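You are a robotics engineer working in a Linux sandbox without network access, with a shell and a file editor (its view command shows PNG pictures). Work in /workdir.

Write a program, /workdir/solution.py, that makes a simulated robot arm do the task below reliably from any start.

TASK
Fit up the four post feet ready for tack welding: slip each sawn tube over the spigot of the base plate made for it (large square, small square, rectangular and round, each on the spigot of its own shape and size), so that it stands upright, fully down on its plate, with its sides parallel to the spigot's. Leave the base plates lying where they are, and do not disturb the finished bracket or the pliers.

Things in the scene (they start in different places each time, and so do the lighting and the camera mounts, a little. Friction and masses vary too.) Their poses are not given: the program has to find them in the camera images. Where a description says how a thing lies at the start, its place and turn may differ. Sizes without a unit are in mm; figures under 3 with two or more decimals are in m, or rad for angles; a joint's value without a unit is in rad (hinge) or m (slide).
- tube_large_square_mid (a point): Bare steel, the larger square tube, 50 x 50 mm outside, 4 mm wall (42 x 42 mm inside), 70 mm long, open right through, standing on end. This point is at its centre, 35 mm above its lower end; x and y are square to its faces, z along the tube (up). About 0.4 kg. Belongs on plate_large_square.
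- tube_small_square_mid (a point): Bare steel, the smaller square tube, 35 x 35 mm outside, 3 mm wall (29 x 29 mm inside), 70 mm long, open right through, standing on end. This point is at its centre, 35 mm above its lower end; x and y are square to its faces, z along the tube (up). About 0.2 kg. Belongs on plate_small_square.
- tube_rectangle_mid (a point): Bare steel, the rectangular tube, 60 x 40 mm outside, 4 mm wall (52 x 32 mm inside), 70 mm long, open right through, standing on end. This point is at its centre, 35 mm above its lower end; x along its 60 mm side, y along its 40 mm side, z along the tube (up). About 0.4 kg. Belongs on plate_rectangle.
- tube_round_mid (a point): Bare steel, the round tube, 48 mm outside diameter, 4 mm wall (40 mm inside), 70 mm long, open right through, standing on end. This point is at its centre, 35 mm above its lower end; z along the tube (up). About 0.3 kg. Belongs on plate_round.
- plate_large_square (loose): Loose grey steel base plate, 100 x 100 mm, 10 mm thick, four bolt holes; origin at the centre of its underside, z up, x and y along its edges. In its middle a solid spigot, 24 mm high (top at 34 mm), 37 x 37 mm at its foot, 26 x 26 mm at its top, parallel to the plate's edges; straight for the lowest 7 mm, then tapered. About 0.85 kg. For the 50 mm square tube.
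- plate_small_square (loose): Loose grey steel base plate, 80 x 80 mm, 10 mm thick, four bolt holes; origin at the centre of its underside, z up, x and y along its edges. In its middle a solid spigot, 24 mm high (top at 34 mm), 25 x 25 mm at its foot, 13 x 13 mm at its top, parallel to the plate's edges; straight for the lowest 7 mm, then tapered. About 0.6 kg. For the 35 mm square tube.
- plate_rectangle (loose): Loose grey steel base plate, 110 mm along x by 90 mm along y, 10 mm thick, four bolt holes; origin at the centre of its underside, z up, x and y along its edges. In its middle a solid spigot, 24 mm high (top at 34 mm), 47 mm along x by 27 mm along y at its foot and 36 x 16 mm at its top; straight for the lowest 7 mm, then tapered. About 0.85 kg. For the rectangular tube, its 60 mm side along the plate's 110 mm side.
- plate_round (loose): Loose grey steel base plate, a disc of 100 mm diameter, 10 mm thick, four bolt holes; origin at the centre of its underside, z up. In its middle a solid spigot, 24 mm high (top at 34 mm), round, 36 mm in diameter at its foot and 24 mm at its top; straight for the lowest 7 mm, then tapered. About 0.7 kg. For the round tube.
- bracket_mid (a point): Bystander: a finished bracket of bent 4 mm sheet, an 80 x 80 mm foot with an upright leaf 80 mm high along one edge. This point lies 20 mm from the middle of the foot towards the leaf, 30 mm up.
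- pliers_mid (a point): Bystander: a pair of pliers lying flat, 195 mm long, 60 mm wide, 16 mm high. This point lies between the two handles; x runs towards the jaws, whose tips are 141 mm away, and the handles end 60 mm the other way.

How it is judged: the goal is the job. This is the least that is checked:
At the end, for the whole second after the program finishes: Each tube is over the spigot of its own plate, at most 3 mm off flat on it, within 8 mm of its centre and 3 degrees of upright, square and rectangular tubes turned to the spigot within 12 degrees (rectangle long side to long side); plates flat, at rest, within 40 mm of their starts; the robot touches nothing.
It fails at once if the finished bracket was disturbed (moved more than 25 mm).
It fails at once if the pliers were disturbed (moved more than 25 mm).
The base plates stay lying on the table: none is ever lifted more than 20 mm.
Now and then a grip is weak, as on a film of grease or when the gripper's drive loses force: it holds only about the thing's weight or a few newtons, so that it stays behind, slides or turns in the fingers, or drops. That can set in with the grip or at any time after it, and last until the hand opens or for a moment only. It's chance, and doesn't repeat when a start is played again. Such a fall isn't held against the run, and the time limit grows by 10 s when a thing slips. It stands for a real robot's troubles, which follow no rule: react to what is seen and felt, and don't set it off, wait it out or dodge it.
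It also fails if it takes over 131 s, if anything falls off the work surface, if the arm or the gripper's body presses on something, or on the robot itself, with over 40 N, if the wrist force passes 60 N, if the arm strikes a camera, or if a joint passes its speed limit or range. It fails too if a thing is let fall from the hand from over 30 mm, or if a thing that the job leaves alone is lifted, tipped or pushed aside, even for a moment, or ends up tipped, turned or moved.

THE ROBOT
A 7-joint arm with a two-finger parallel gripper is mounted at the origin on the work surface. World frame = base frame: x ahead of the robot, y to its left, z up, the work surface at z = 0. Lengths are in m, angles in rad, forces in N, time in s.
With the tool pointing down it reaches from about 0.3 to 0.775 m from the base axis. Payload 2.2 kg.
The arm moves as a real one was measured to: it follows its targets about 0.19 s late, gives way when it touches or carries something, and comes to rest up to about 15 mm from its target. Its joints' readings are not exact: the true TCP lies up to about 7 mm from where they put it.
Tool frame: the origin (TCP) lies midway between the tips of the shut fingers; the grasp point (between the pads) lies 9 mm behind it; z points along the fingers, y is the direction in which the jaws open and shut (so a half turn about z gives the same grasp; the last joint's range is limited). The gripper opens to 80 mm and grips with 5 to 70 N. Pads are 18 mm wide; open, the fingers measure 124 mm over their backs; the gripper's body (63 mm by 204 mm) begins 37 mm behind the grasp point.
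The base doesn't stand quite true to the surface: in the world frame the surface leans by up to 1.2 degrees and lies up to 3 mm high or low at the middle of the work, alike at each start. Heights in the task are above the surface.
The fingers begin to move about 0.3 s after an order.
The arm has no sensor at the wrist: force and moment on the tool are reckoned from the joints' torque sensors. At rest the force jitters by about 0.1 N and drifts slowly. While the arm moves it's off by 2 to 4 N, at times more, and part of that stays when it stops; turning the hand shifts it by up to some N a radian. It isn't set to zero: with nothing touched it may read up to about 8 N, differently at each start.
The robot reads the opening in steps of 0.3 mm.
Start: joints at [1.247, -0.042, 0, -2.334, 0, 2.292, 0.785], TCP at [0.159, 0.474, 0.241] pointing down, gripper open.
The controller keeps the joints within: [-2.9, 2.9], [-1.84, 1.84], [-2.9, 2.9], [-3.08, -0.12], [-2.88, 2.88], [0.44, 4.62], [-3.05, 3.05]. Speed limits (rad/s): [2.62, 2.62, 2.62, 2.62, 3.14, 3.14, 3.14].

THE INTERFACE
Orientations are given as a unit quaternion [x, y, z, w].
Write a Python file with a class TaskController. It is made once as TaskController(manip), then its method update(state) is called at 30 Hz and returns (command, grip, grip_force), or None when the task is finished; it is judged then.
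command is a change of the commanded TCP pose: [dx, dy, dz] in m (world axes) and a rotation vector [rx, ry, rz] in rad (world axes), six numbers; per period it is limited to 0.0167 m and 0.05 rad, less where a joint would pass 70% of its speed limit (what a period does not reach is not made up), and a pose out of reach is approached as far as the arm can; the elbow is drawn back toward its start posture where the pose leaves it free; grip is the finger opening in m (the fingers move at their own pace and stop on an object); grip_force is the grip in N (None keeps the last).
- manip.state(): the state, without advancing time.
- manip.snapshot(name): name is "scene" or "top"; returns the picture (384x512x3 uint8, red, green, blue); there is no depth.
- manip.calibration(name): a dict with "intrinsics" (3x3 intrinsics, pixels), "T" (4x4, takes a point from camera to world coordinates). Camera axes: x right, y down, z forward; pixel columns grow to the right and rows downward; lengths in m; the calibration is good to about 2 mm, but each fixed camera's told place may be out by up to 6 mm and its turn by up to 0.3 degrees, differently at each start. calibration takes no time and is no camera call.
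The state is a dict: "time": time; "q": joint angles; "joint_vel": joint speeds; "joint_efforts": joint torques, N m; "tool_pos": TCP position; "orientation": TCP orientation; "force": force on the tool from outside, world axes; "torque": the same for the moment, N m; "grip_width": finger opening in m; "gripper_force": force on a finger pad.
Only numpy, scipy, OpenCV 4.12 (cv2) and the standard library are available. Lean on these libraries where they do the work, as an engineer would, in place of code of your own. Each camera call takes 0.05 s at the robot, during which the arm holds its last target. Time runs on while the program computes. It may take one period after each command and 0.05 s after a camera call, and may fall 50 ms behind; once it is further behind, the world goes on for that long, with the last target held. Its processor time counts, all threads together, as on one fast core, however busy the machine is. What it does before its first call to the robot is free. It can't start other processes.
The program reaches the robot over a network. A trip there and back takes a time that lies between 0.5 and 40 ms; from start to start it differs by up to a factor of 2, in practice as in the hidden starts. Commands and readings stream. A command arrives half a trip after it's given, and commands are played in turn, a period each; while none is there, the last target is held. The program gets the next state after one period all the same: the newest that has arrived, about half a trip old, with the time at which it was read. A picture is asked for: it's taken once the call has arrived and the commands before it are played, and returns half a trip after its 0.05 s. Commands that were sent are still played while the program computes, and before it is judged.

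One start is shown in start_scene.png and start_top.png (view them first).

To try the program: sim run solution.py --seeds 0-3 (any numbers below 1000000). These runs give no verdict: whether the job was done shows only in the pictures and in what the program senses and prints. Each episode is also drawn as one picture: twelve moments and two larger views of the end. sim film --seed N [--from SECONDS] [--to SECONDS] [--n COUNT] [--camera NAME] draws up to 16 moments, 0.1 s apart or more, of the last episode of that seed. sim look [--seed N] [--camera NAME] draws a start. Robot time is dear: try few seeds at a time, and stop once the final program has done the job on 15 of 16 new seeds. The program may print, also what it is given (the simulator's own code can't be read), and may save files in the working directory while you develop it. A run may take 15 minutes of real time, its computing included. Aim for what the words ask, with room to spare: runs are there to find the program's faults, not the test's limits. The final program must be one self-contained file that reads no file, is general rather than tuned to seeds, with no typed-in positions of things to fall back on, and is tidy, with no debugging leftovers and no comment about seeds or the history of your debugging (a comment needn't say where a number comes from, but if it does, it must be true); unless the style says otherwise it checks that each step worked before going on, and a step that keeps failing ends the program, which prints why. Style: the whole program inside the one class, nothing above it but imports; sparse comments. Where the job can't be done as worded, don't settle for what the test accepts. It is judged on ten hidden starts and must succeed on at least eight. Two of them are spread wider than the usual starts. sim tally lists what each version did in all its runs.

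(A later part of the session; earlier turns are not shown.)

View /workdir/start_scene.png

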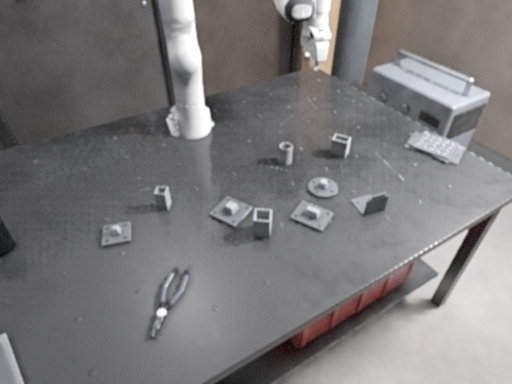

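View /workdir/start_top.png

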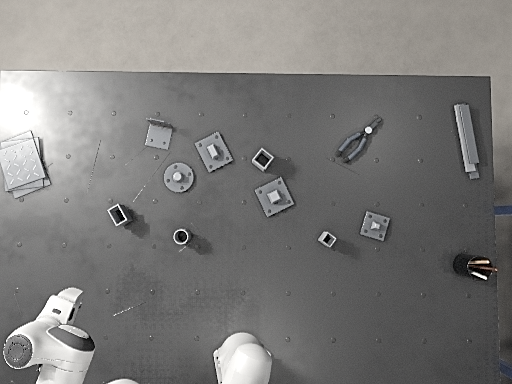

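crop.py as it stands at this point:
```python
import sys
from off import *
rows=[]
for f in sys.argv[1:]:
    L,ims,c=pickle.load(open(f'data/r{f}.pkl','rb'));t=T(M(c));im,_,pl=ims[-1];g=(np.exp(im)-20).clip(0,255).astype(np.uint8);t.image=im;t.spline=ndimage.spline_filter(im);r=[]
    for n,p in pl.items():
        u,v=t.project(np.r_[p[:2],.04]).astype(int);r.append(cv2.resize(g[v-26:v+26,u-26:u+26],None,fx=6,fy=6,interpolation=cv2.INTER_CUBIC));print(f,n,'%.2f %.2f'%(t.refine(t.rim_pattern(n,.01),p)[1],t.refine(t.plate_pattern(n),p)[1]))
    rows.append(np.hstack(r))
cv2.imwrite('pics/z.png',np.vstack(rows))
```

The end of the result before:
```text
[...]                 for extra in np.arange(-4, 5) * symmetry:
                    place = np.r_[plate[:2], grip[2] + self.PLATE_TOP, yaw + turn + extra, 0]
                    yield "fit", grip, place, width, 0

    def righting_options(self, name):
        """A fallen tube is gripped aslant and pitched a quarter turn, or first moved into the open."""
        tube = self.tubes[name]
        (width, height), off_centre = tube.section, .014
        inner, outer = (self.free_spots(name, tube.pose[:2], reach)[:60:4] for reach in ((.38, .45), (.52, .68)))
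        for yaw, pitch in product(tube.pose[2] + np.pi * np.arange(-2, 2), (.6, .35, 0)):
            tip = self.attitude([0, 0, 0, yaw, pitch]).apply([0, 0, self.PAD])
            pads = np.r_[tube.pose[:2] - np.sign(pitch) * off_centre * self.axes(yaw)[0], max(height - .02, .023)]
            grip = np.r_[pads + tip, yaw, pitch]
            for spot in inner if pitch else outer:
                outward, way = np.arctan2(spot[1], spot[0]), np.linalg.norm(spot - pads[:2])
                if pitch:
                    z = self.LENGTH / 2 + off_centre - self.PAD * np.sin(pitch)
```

```bash
cd /workdir; awk 'length>120' solution.py; sim run solution.py --seeds 100-107
cat > mont.py <<'E'
import sys,glob,cv2,numpy as np,os
T=[]
for s in range(int(sys.argv[1]),int(sys.argv[2])+1):
    im=cv2.imread(max(glob.glob(f'pics/film_*_{s}.png'),key=os.path.getmtime));t=cv2.resize(np.hstack([im[780:1060,70:500],im[790:1070,660:1110]]),None,fx=1.2,fy=1.2,interpolation=cv2.INTER_CUBIC);cv2.putText(t,str(s),(5,20),0,.7,(0,255,255),2);T.append(t)
cv2.imwrite('pics/z.png',np.vstack([np.hstack(T[i:i+2]) for i in range(0,len(T),2)]))
E
python3 mont.py 100 107
```

View /workdir/pics/z.png

```text
seed 100: ran (81.79 s, 3.25 s of it while the program computed)
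  peaks (forces smoothed over 0.04 s; joint_speed as a share of its limit): {'wrist_N': 10.81, 'joint_speed': 0.62}
  printed:
     17.8 s  calibrate with the small square tube: now standing
     29.6 s  calibrate with the small square tube: now standing
     43.2 s  fit the round tube: now seated
     55.6 s  fit the rectangular tube: now seated
     67.9 s  fit the large square tube: now seated
     80.4 s  fit the small square tube: now seated
     80.4 s  all four tubes are seated
seed 101: ran (72.06 s, 3.06 s of it while the program computed)
  peaks (forces smoothed over 0.04 s; joint_speed as a share of its limit): {'wrist_N': 13.74, 'joint_speed': 0.61}
  printed:
     17.3 s  calibrate with the small square tube: now standing
     31.3 s  fit the round tube: now seated
     43.6 s  fit the large square tube: now seated
     57.0 s  fit the rectangular tube: now seated
     70.6 s  fit the small square tube: now seated
     70.6 s  all four tubes are seated
seed 102: ran (69.38 s, 2.05 s of it while the program computed)
  peaks (forces smoothed over 0.04 s; joint_speed as a share of its limit): {'wrist_N': 13.27, 'joint_speed': 0.58}
  printed:
     15.7 s  calibrate with the small square tube: now standing
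     29.8 s  fit the round tube: now seated
     43.3 s  fit the large square tube: now seated
     55.8 s  fit the rectangular tube: now seated
     68.0 s  fit the small square tube: now seated
     68.0 s  all four tubes are seated
seed 103: ran (72.79 s, 2.92 s of it while the program computed)
  peaks (forces smoothed over 0.04 s; joint_speed as a share of its limit): {'wrist_N': 10.67, 'joint_speed': 0.59}
  printed:
     17.2 s  calibrate with the small square tube: now standing
     32.4 s  fit the round tube: now seated
     44.6 s  fit the large square tube: now seated
     58.2 s  fit the rectangular tube: now seated
     71.4 s  fit the small square tube: now seated
     71.4 s  all four tubes are seated
seed 104: ran (67.45 s, 2.07 s of it while the program computed)
  peaks (forces smoothed over 0.04 s; joint_speed as a share of its limit): {'wrist_N': 9.64, 'joint_speed': 0.57}
  printed:
     14.0 s  calibrate with the small square tube: now standing
     27.8 s  fit the round tube: now seated
     40.3 s  fit the large square tube: now seated
     54.2 s  fit the rectangular tube: now seated
     66.0 s  fit the small square tube: now seated
     66.0 s  all four tubes are seated
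seed 105: ran (84.0 s, 2.51 s of it while the program computed)
  peaks (forces smoothed over 0.04 s; joint_speed as a share of its limit): {'wrist_N': 11.37, 'joint_speed': 0.58}
  printed:
      9.1 s  poor grip: 35 mm, 14 N
     17.2 s  calibrate with the small square tube: now standing
     28.9 s  calibrate with the rectangular tube: now standing
     44.1 s  fit the round tube: now seated
     56.2 s  fit the large square tube: now seated
     69.5 s  fit the small square tube: now seated
     82.6 s  fit the rectangular tube: now seated
     82.6 s  all four tubes are seated
seed 106: ran (69.93 s, 3.21 s of it while the program computed)
  peaks (forces smoothed over 0.04 s; joint_speed as a share of its limit): {'wrist_N': 11.15, 'joint_speed': 0.56}
  printed:
     16.9 s  calibrate with the small square tube: now standing
     29.6 s  fit the round tube: now seated
     42.2 s  fit the large square tube: now seated
     55.1 s  fit the small square tube: now seated
     68.5 s  fit the rectangular tube: now seated
     68.5 s  all four tubes are seated
seed 107: ran (70.82 s, 2.7 s of it while the program computed)
  peaks (forces smoothed over 0.04 s; joint_speed as a share of its limit): {'wrist_N': 11.93, 'joint_speed': 0.61}
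  printed:
     15.1 s  calibrate with the rectangular tube: now standing
     28.6 s  fit the round tube: now seated
     41.8 s  fit the large square tube: now seated
     56.3 s  fit the small square tube: now seated
     69.4 s  fit the rectangular tube: now seated
     69.4 s  all four tubes are seated
seed 100 drawn, picture: /workdir/pics/film_50_100.png
seed 101 drawn, picture: /workdir/pics/film_50_101.png
seed 102 drawn, picture: /workdir/pics/film_50_102.png
seed 103 drawn, picture: /workdir/pics/film_50_103.png
seed 104 drawn, picture: /workdir/pics/film_50_104.png
seed 105 drawn, picture: /workdir/pics/film_50_105.png
seed 106 drawn, picture: /workdir/pics/film_50_106.png
seed 107 drawn, picture: /workdir/pics/film_50_107.png
8 run
```

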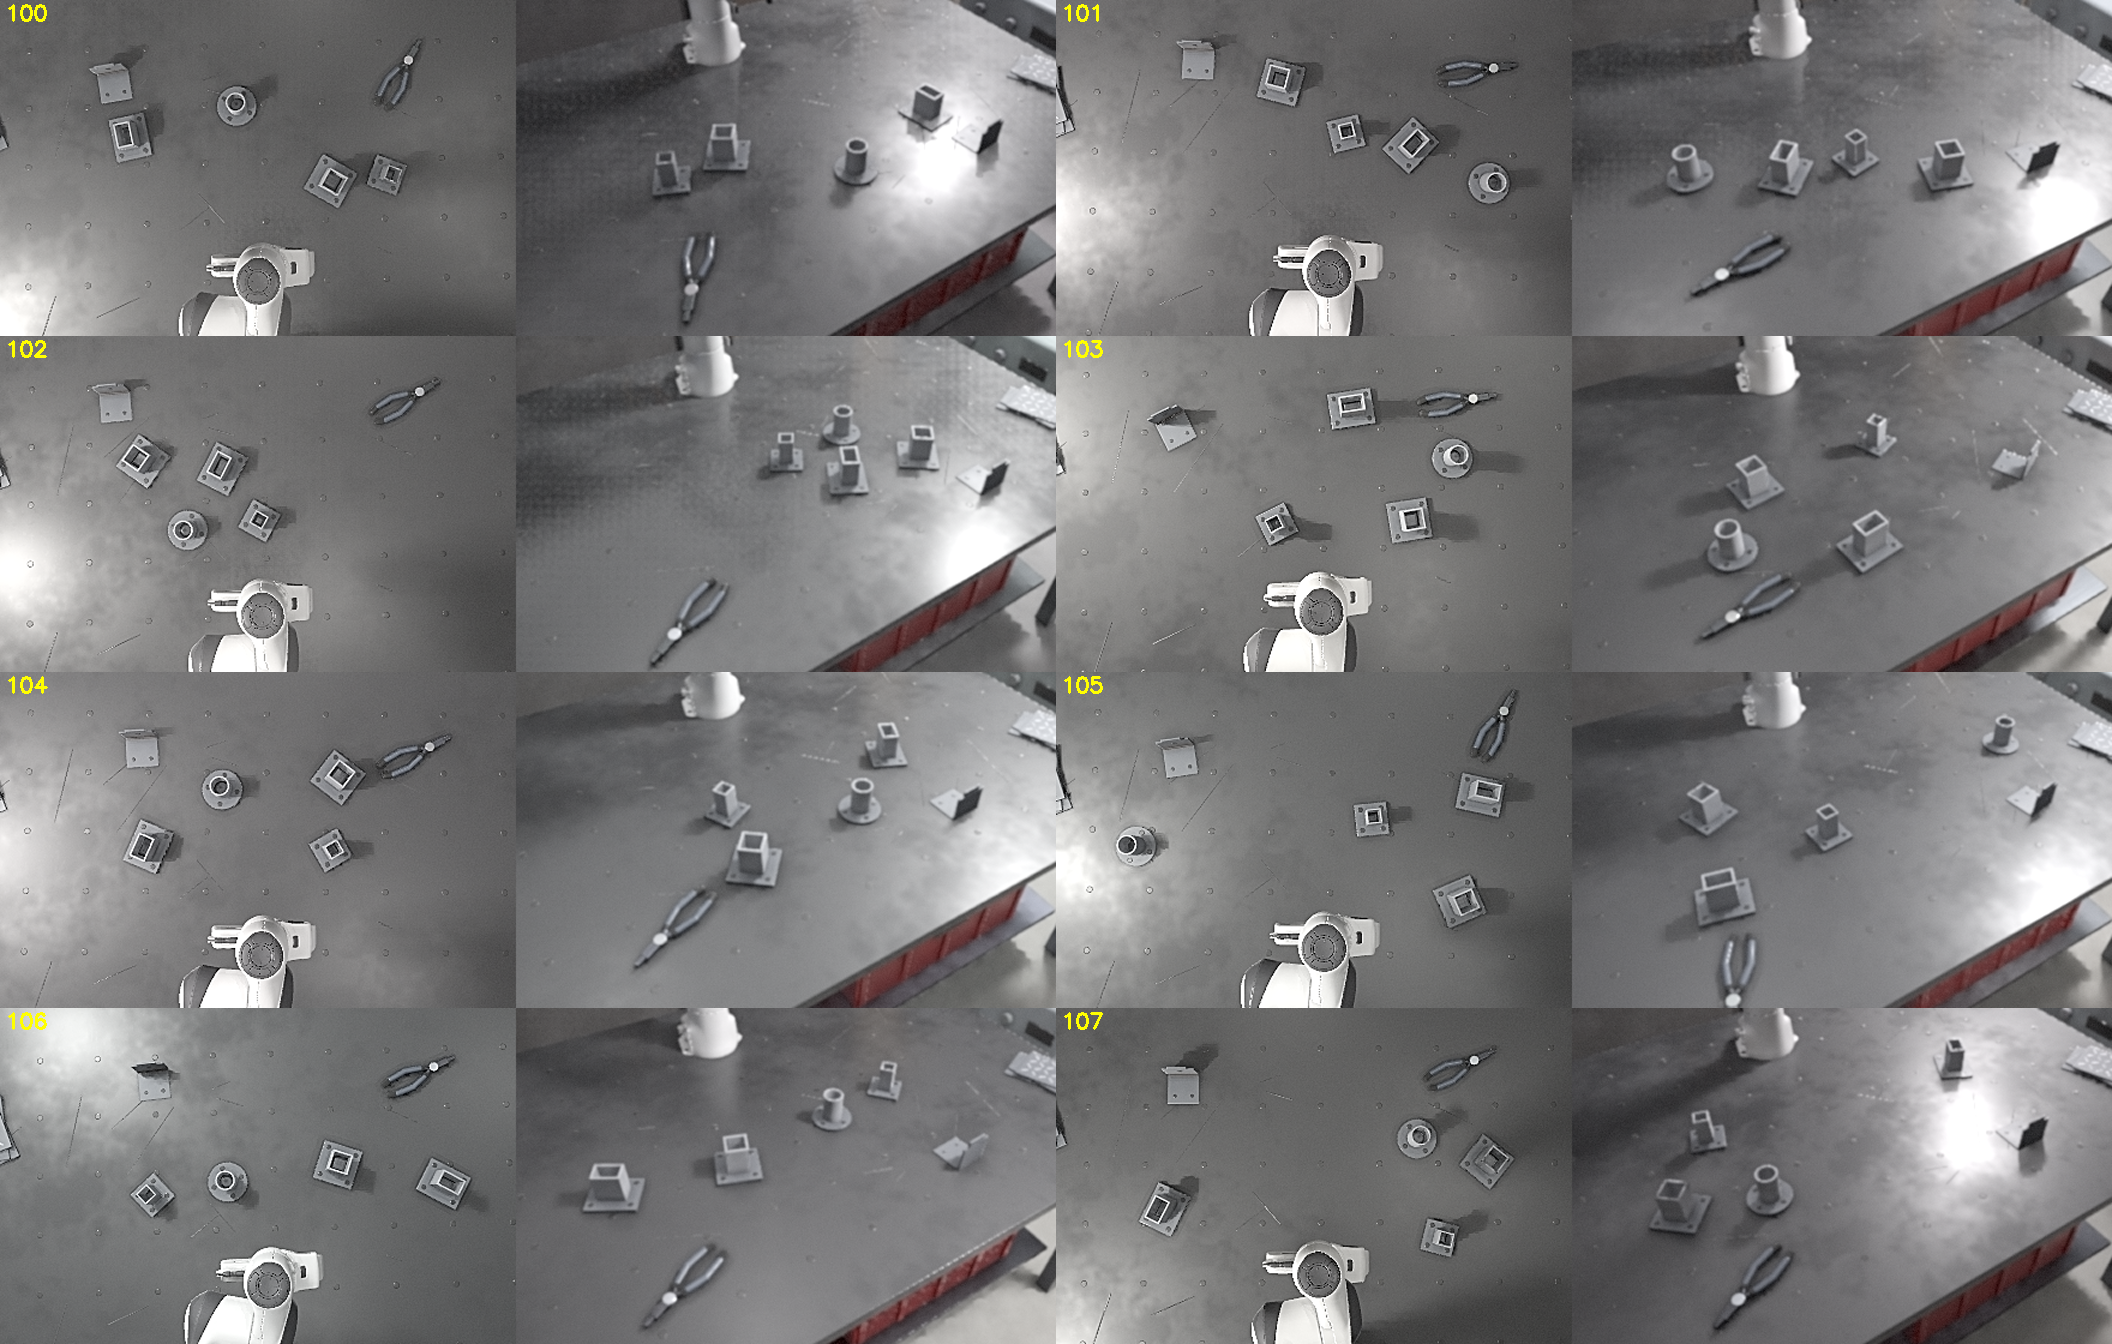

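```bash
cd /workdir; sim run solution.py --seeds 108-115 | grep -v drawn; python3 mont.py 108 115; sim tally
```

View /workdir/pics/z.png

```text
seed 108: ran (69.31 s, 2.39 s of it while the program computed)
  peaks (forces smoothed over 0.04 s; joint_speed as a share of its limit): {'wrist_N': 13.27, 'joint_speed': 0.59}
  printed:
     16.2 s  calibrate with the small square tube: now standing
     29.9 s  fit the round tube: now seated
     43.1 s  fit the large square tube: now seated
     55.2 s  fit the rectangular tube: now seated
     67.9 s  fit the small square tube: now seated
     67.9 s  all four tubes are seated
seed 109: ran (80.58 s, 2.46 s of it while the program computed)
  peaks (forces smoothed over 0.04 s; joint_speed as a share of its limit): {'wrist_N': 12.34, 'joint_speed': 0.56}
  printed:
      8.6 s  poor grip: 35 mm, 24 N
     17.0 s  calibrate with the small square tube: now standing
     29.5 s  fit the round tube: now seated
     41.3 s  fit the large square tube: now seated
     56.6 s  fit the rectangular tube: now seated
     66.1 s  fit the small square tube: now standing
     79.2 s  fit the small square tube: now seated
     79.2 s  all four tubes are seated
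seed 110: ran (68.53 s, 2.42 s of it while the program computed)
  peaks (forces smoothed over 0.04 s; joint_speed as a share of its limit): {'wrist_N': 9.73, 'joint_speed': 0.58}
  printed:
      9.5 s  poor grip: 35 mm, 12 N
     17.4 s  calibrate with the small square tube: now standing
     29.8 s  fit the round tube: now seated
     42.4 s  fit the large square tube: now seated
     54.6 s  fit the rectangular tube: now seated
     67.1 s  fit the small square tube: now seated
     67.1 s  all four tubes are seated
seed 111: ran (69.6 s, 2.42 s of it while the program computed)
  peaks (forces smoothed over 0.04 s; joint_speed as a share of its limit): {'wrist_N': 10.35, 'joint_speed': 0.56}
  printed:
     15.4 s  calibrate with the small square tube: now standing
     28.4 s  fit the round tube: now seated
     40.6 s  fit the large square tube: now seated
     53.2 s  fit the rectangular tube: now seated
     68.2 s  fit the small square tube: now seated
     68.2 s  all four tubes are seated
seed 112: ran (70.39 s, 2.52 s of it while the program computed)
  peaks (forces smoothed over 0.04 s; joint_speed as a share of its limit): {'wrist_N': 11.0, 'joint_speed': 0.57}
  printed:
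     15.4 s  calibrate with the small square tube: now standing
     30.0 s  fit the round tube: now seated
     43.6 s  fit the large square tube: now seated
     56.1 s  fit the rectangular tube: now seated
     69.0 s  fit the small square tube: now seated
     69.0 s  all four tubes are seated
seed 113: ran (66.86 s, 2.23 s of it while the program computed)
  peaks (forces smoothed over 0.04 s; joint_speed as a share of its limit): {'wrist_N': 10.1, 'joint_speed': 0.58}
  printed:
     15.1 s  calibrate with the small square tube: now standing
     27.6 s  fit the round tube: now seated
     40.7 s  fit the rectangular tube: now seated
     53.2 s  fit the large square tube: now seated
     65.4 s  fit the small square tube: now seated
     65.4 s  all four tubes are seated
seed 114: ran (71.05 s, 3.29 s of it while the program computed)
  peaks (forces smoothed over 0.04 s; joint_speed as a share of its limit): {'wrist_N': 11.72, 'joint_speed': 0.63}
  printed:
     15.7 s  calibrate with the small square tube: now standing
     28.6 s  fit the round tube: now seated
     42.5 s  fit the large square tube: now seated
     57.8 s  fit the rectangular tube: now seated
     69.6 s  fit the small square tube: now seated
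     69.6 s  all four tubes are seated
seed 115: ran (74.79 s, 2.43 s of it while the program computed)
  peaks (forces smoothed over 0.04 s; joint_speed as a share of its limit): {'wrist_N': 12.41, 'joint_speed': 0.59}
  printed:
     16.7 s  calibrate with the small square tube: now standing
     21.4 s  poor grip: 47 mm, 50 N
     31.0 s  fit the round tube: now seated
     45.5 s  fit the large square tube: now seated
     59.0 s  fit the small square tube: now seated
     73.4 s  fit the rectangular tube: now seated
     73.4 s  all four tubes are seated
8 run
version 1, grab.py: 2 runs, on seeds 0-1; peak wrist force 0 N, highest fall 0 mm, largest shift of a thing to be left alone 0 mm
version 2, grab.py: 16 runs, on seeds 0-15; peak wrist force 0 N, highest fall 0 mm, largest shift of a thing to be left alone 0 mm
version 3, e1.py: 4 runs, on seeds 0-3; peak wrist force 38 N, highest fall 1 mm, largest shift of a thing to be left alone 0 mm
version 4, dev.py: 4 runs, on seeds 0-3; peak wrist force 11 N, highest fall 0 mm, largest shift of a thing to be left alone 1 mm
version 5, devtip.py: 4 runs, on seeds 4-7; peak wrist force 24 N, highest fall 24 mm, largest shift of a thing to be left alone 4 mm
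version 6, devtip.py: 4 runs, on seeds 6-9; peak wrist force 13 N, highest fall 12 mm, largest shift of a thing to be left alone 1 mm
version 7, devflt.py: 4 runs, on seeds 7-10; peak wrist force 16 N, highest fall 8 mm, largest shift of a thing to be left alone 6 mm
version 8, devflt.py: 4 runs, on seeds 7-10; peak wrist force 14 N, highest fall 3 mm, largest shift of a thing to be left alone 1 mm
version 9, solution.py as it stands: 16 runs, on seeds 100-115; peak wrist force 14 N, highest fall 0 mm, largest shift of a thing to be left alone 1 mm
```

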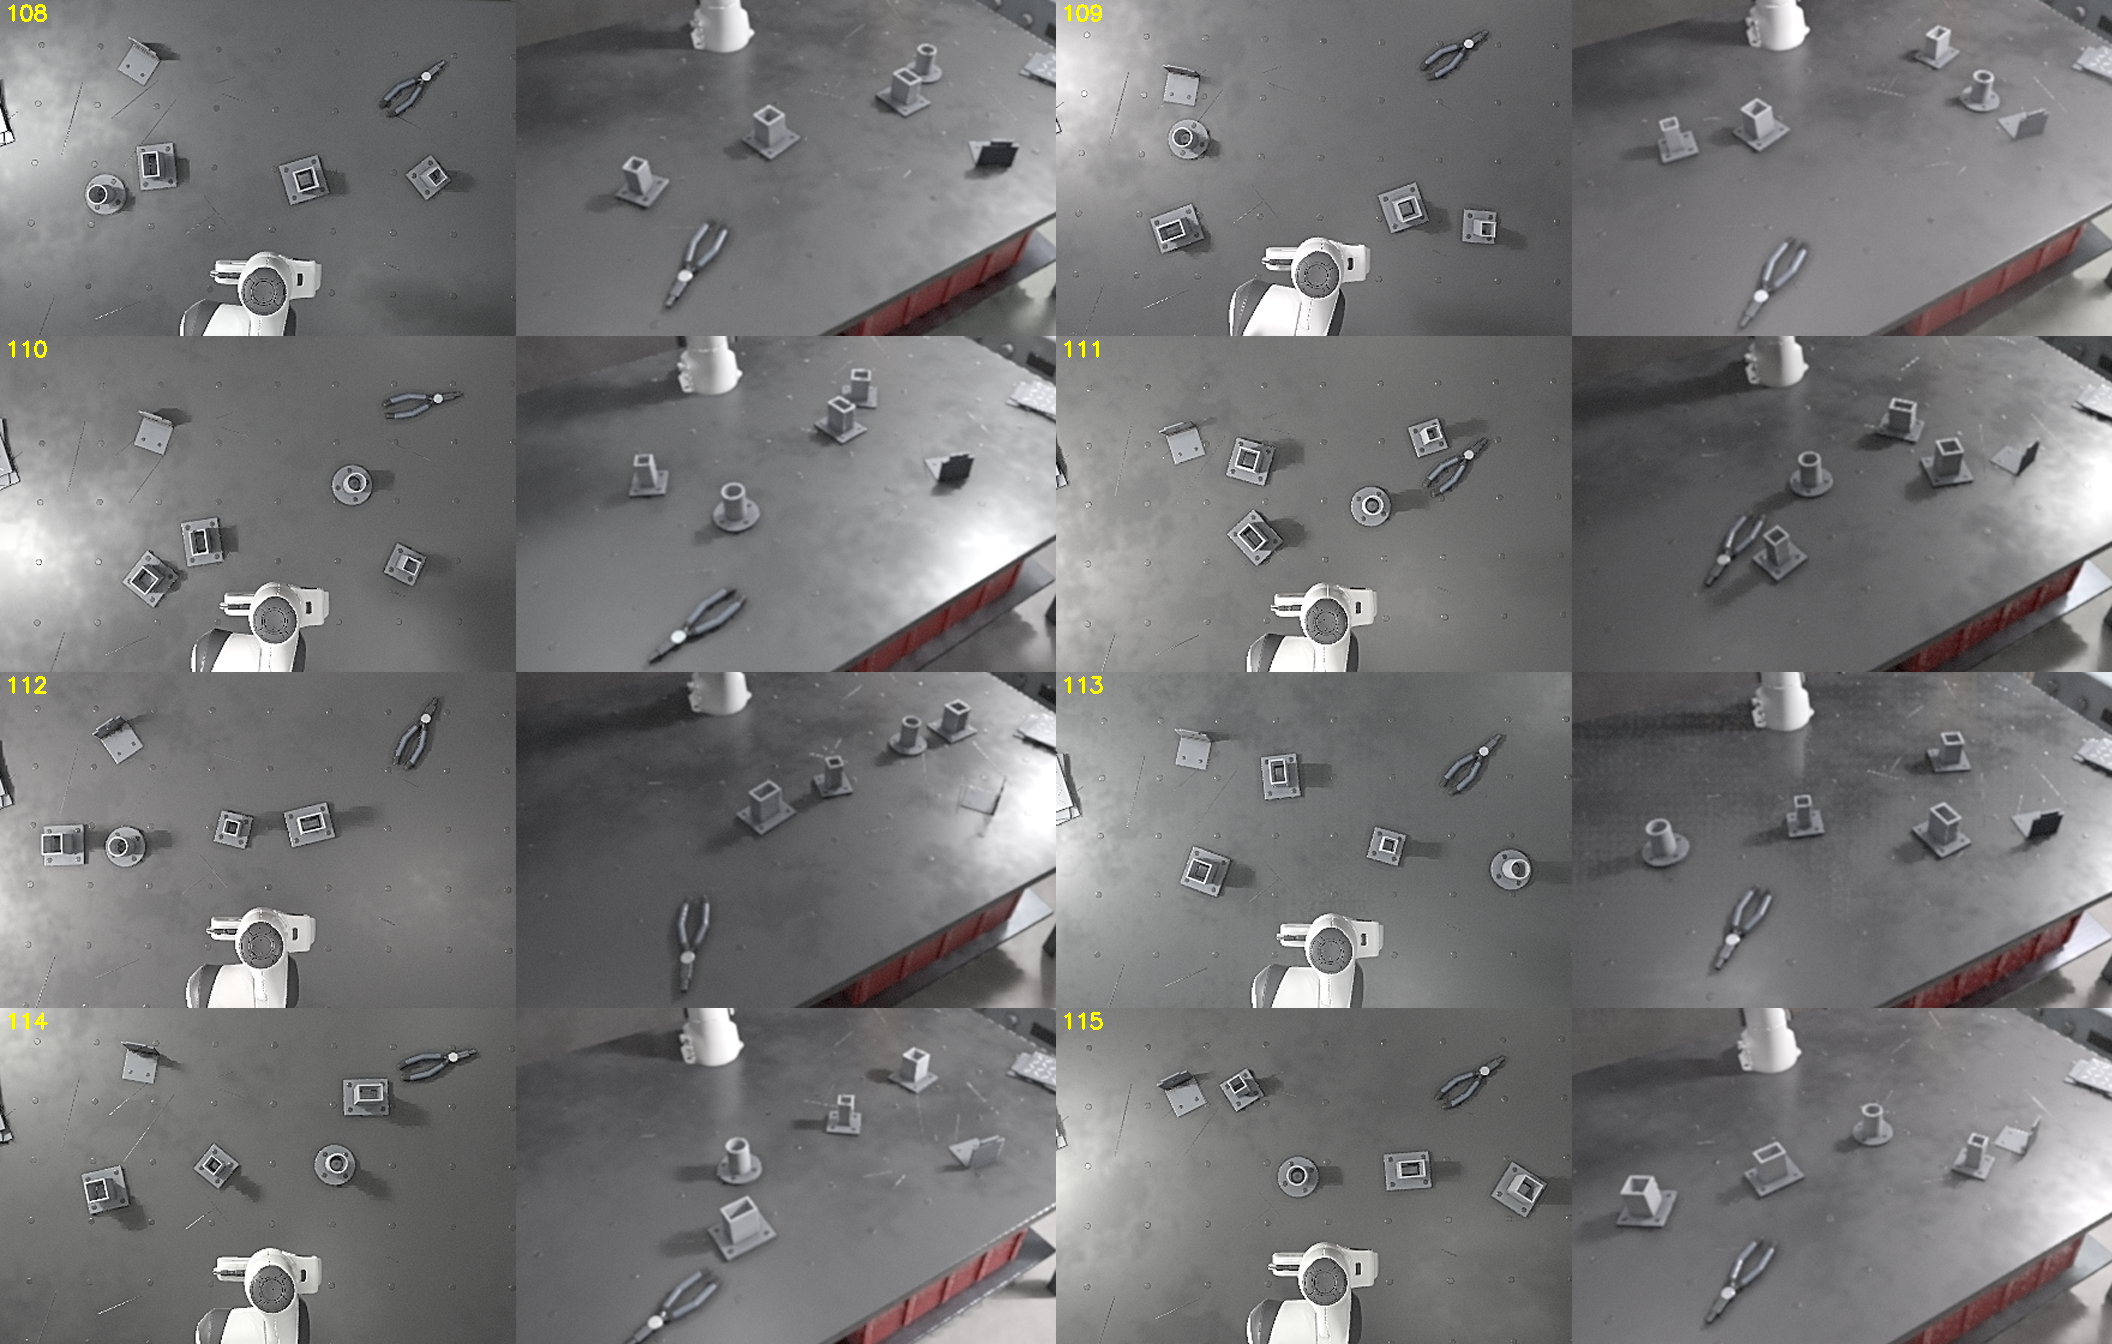

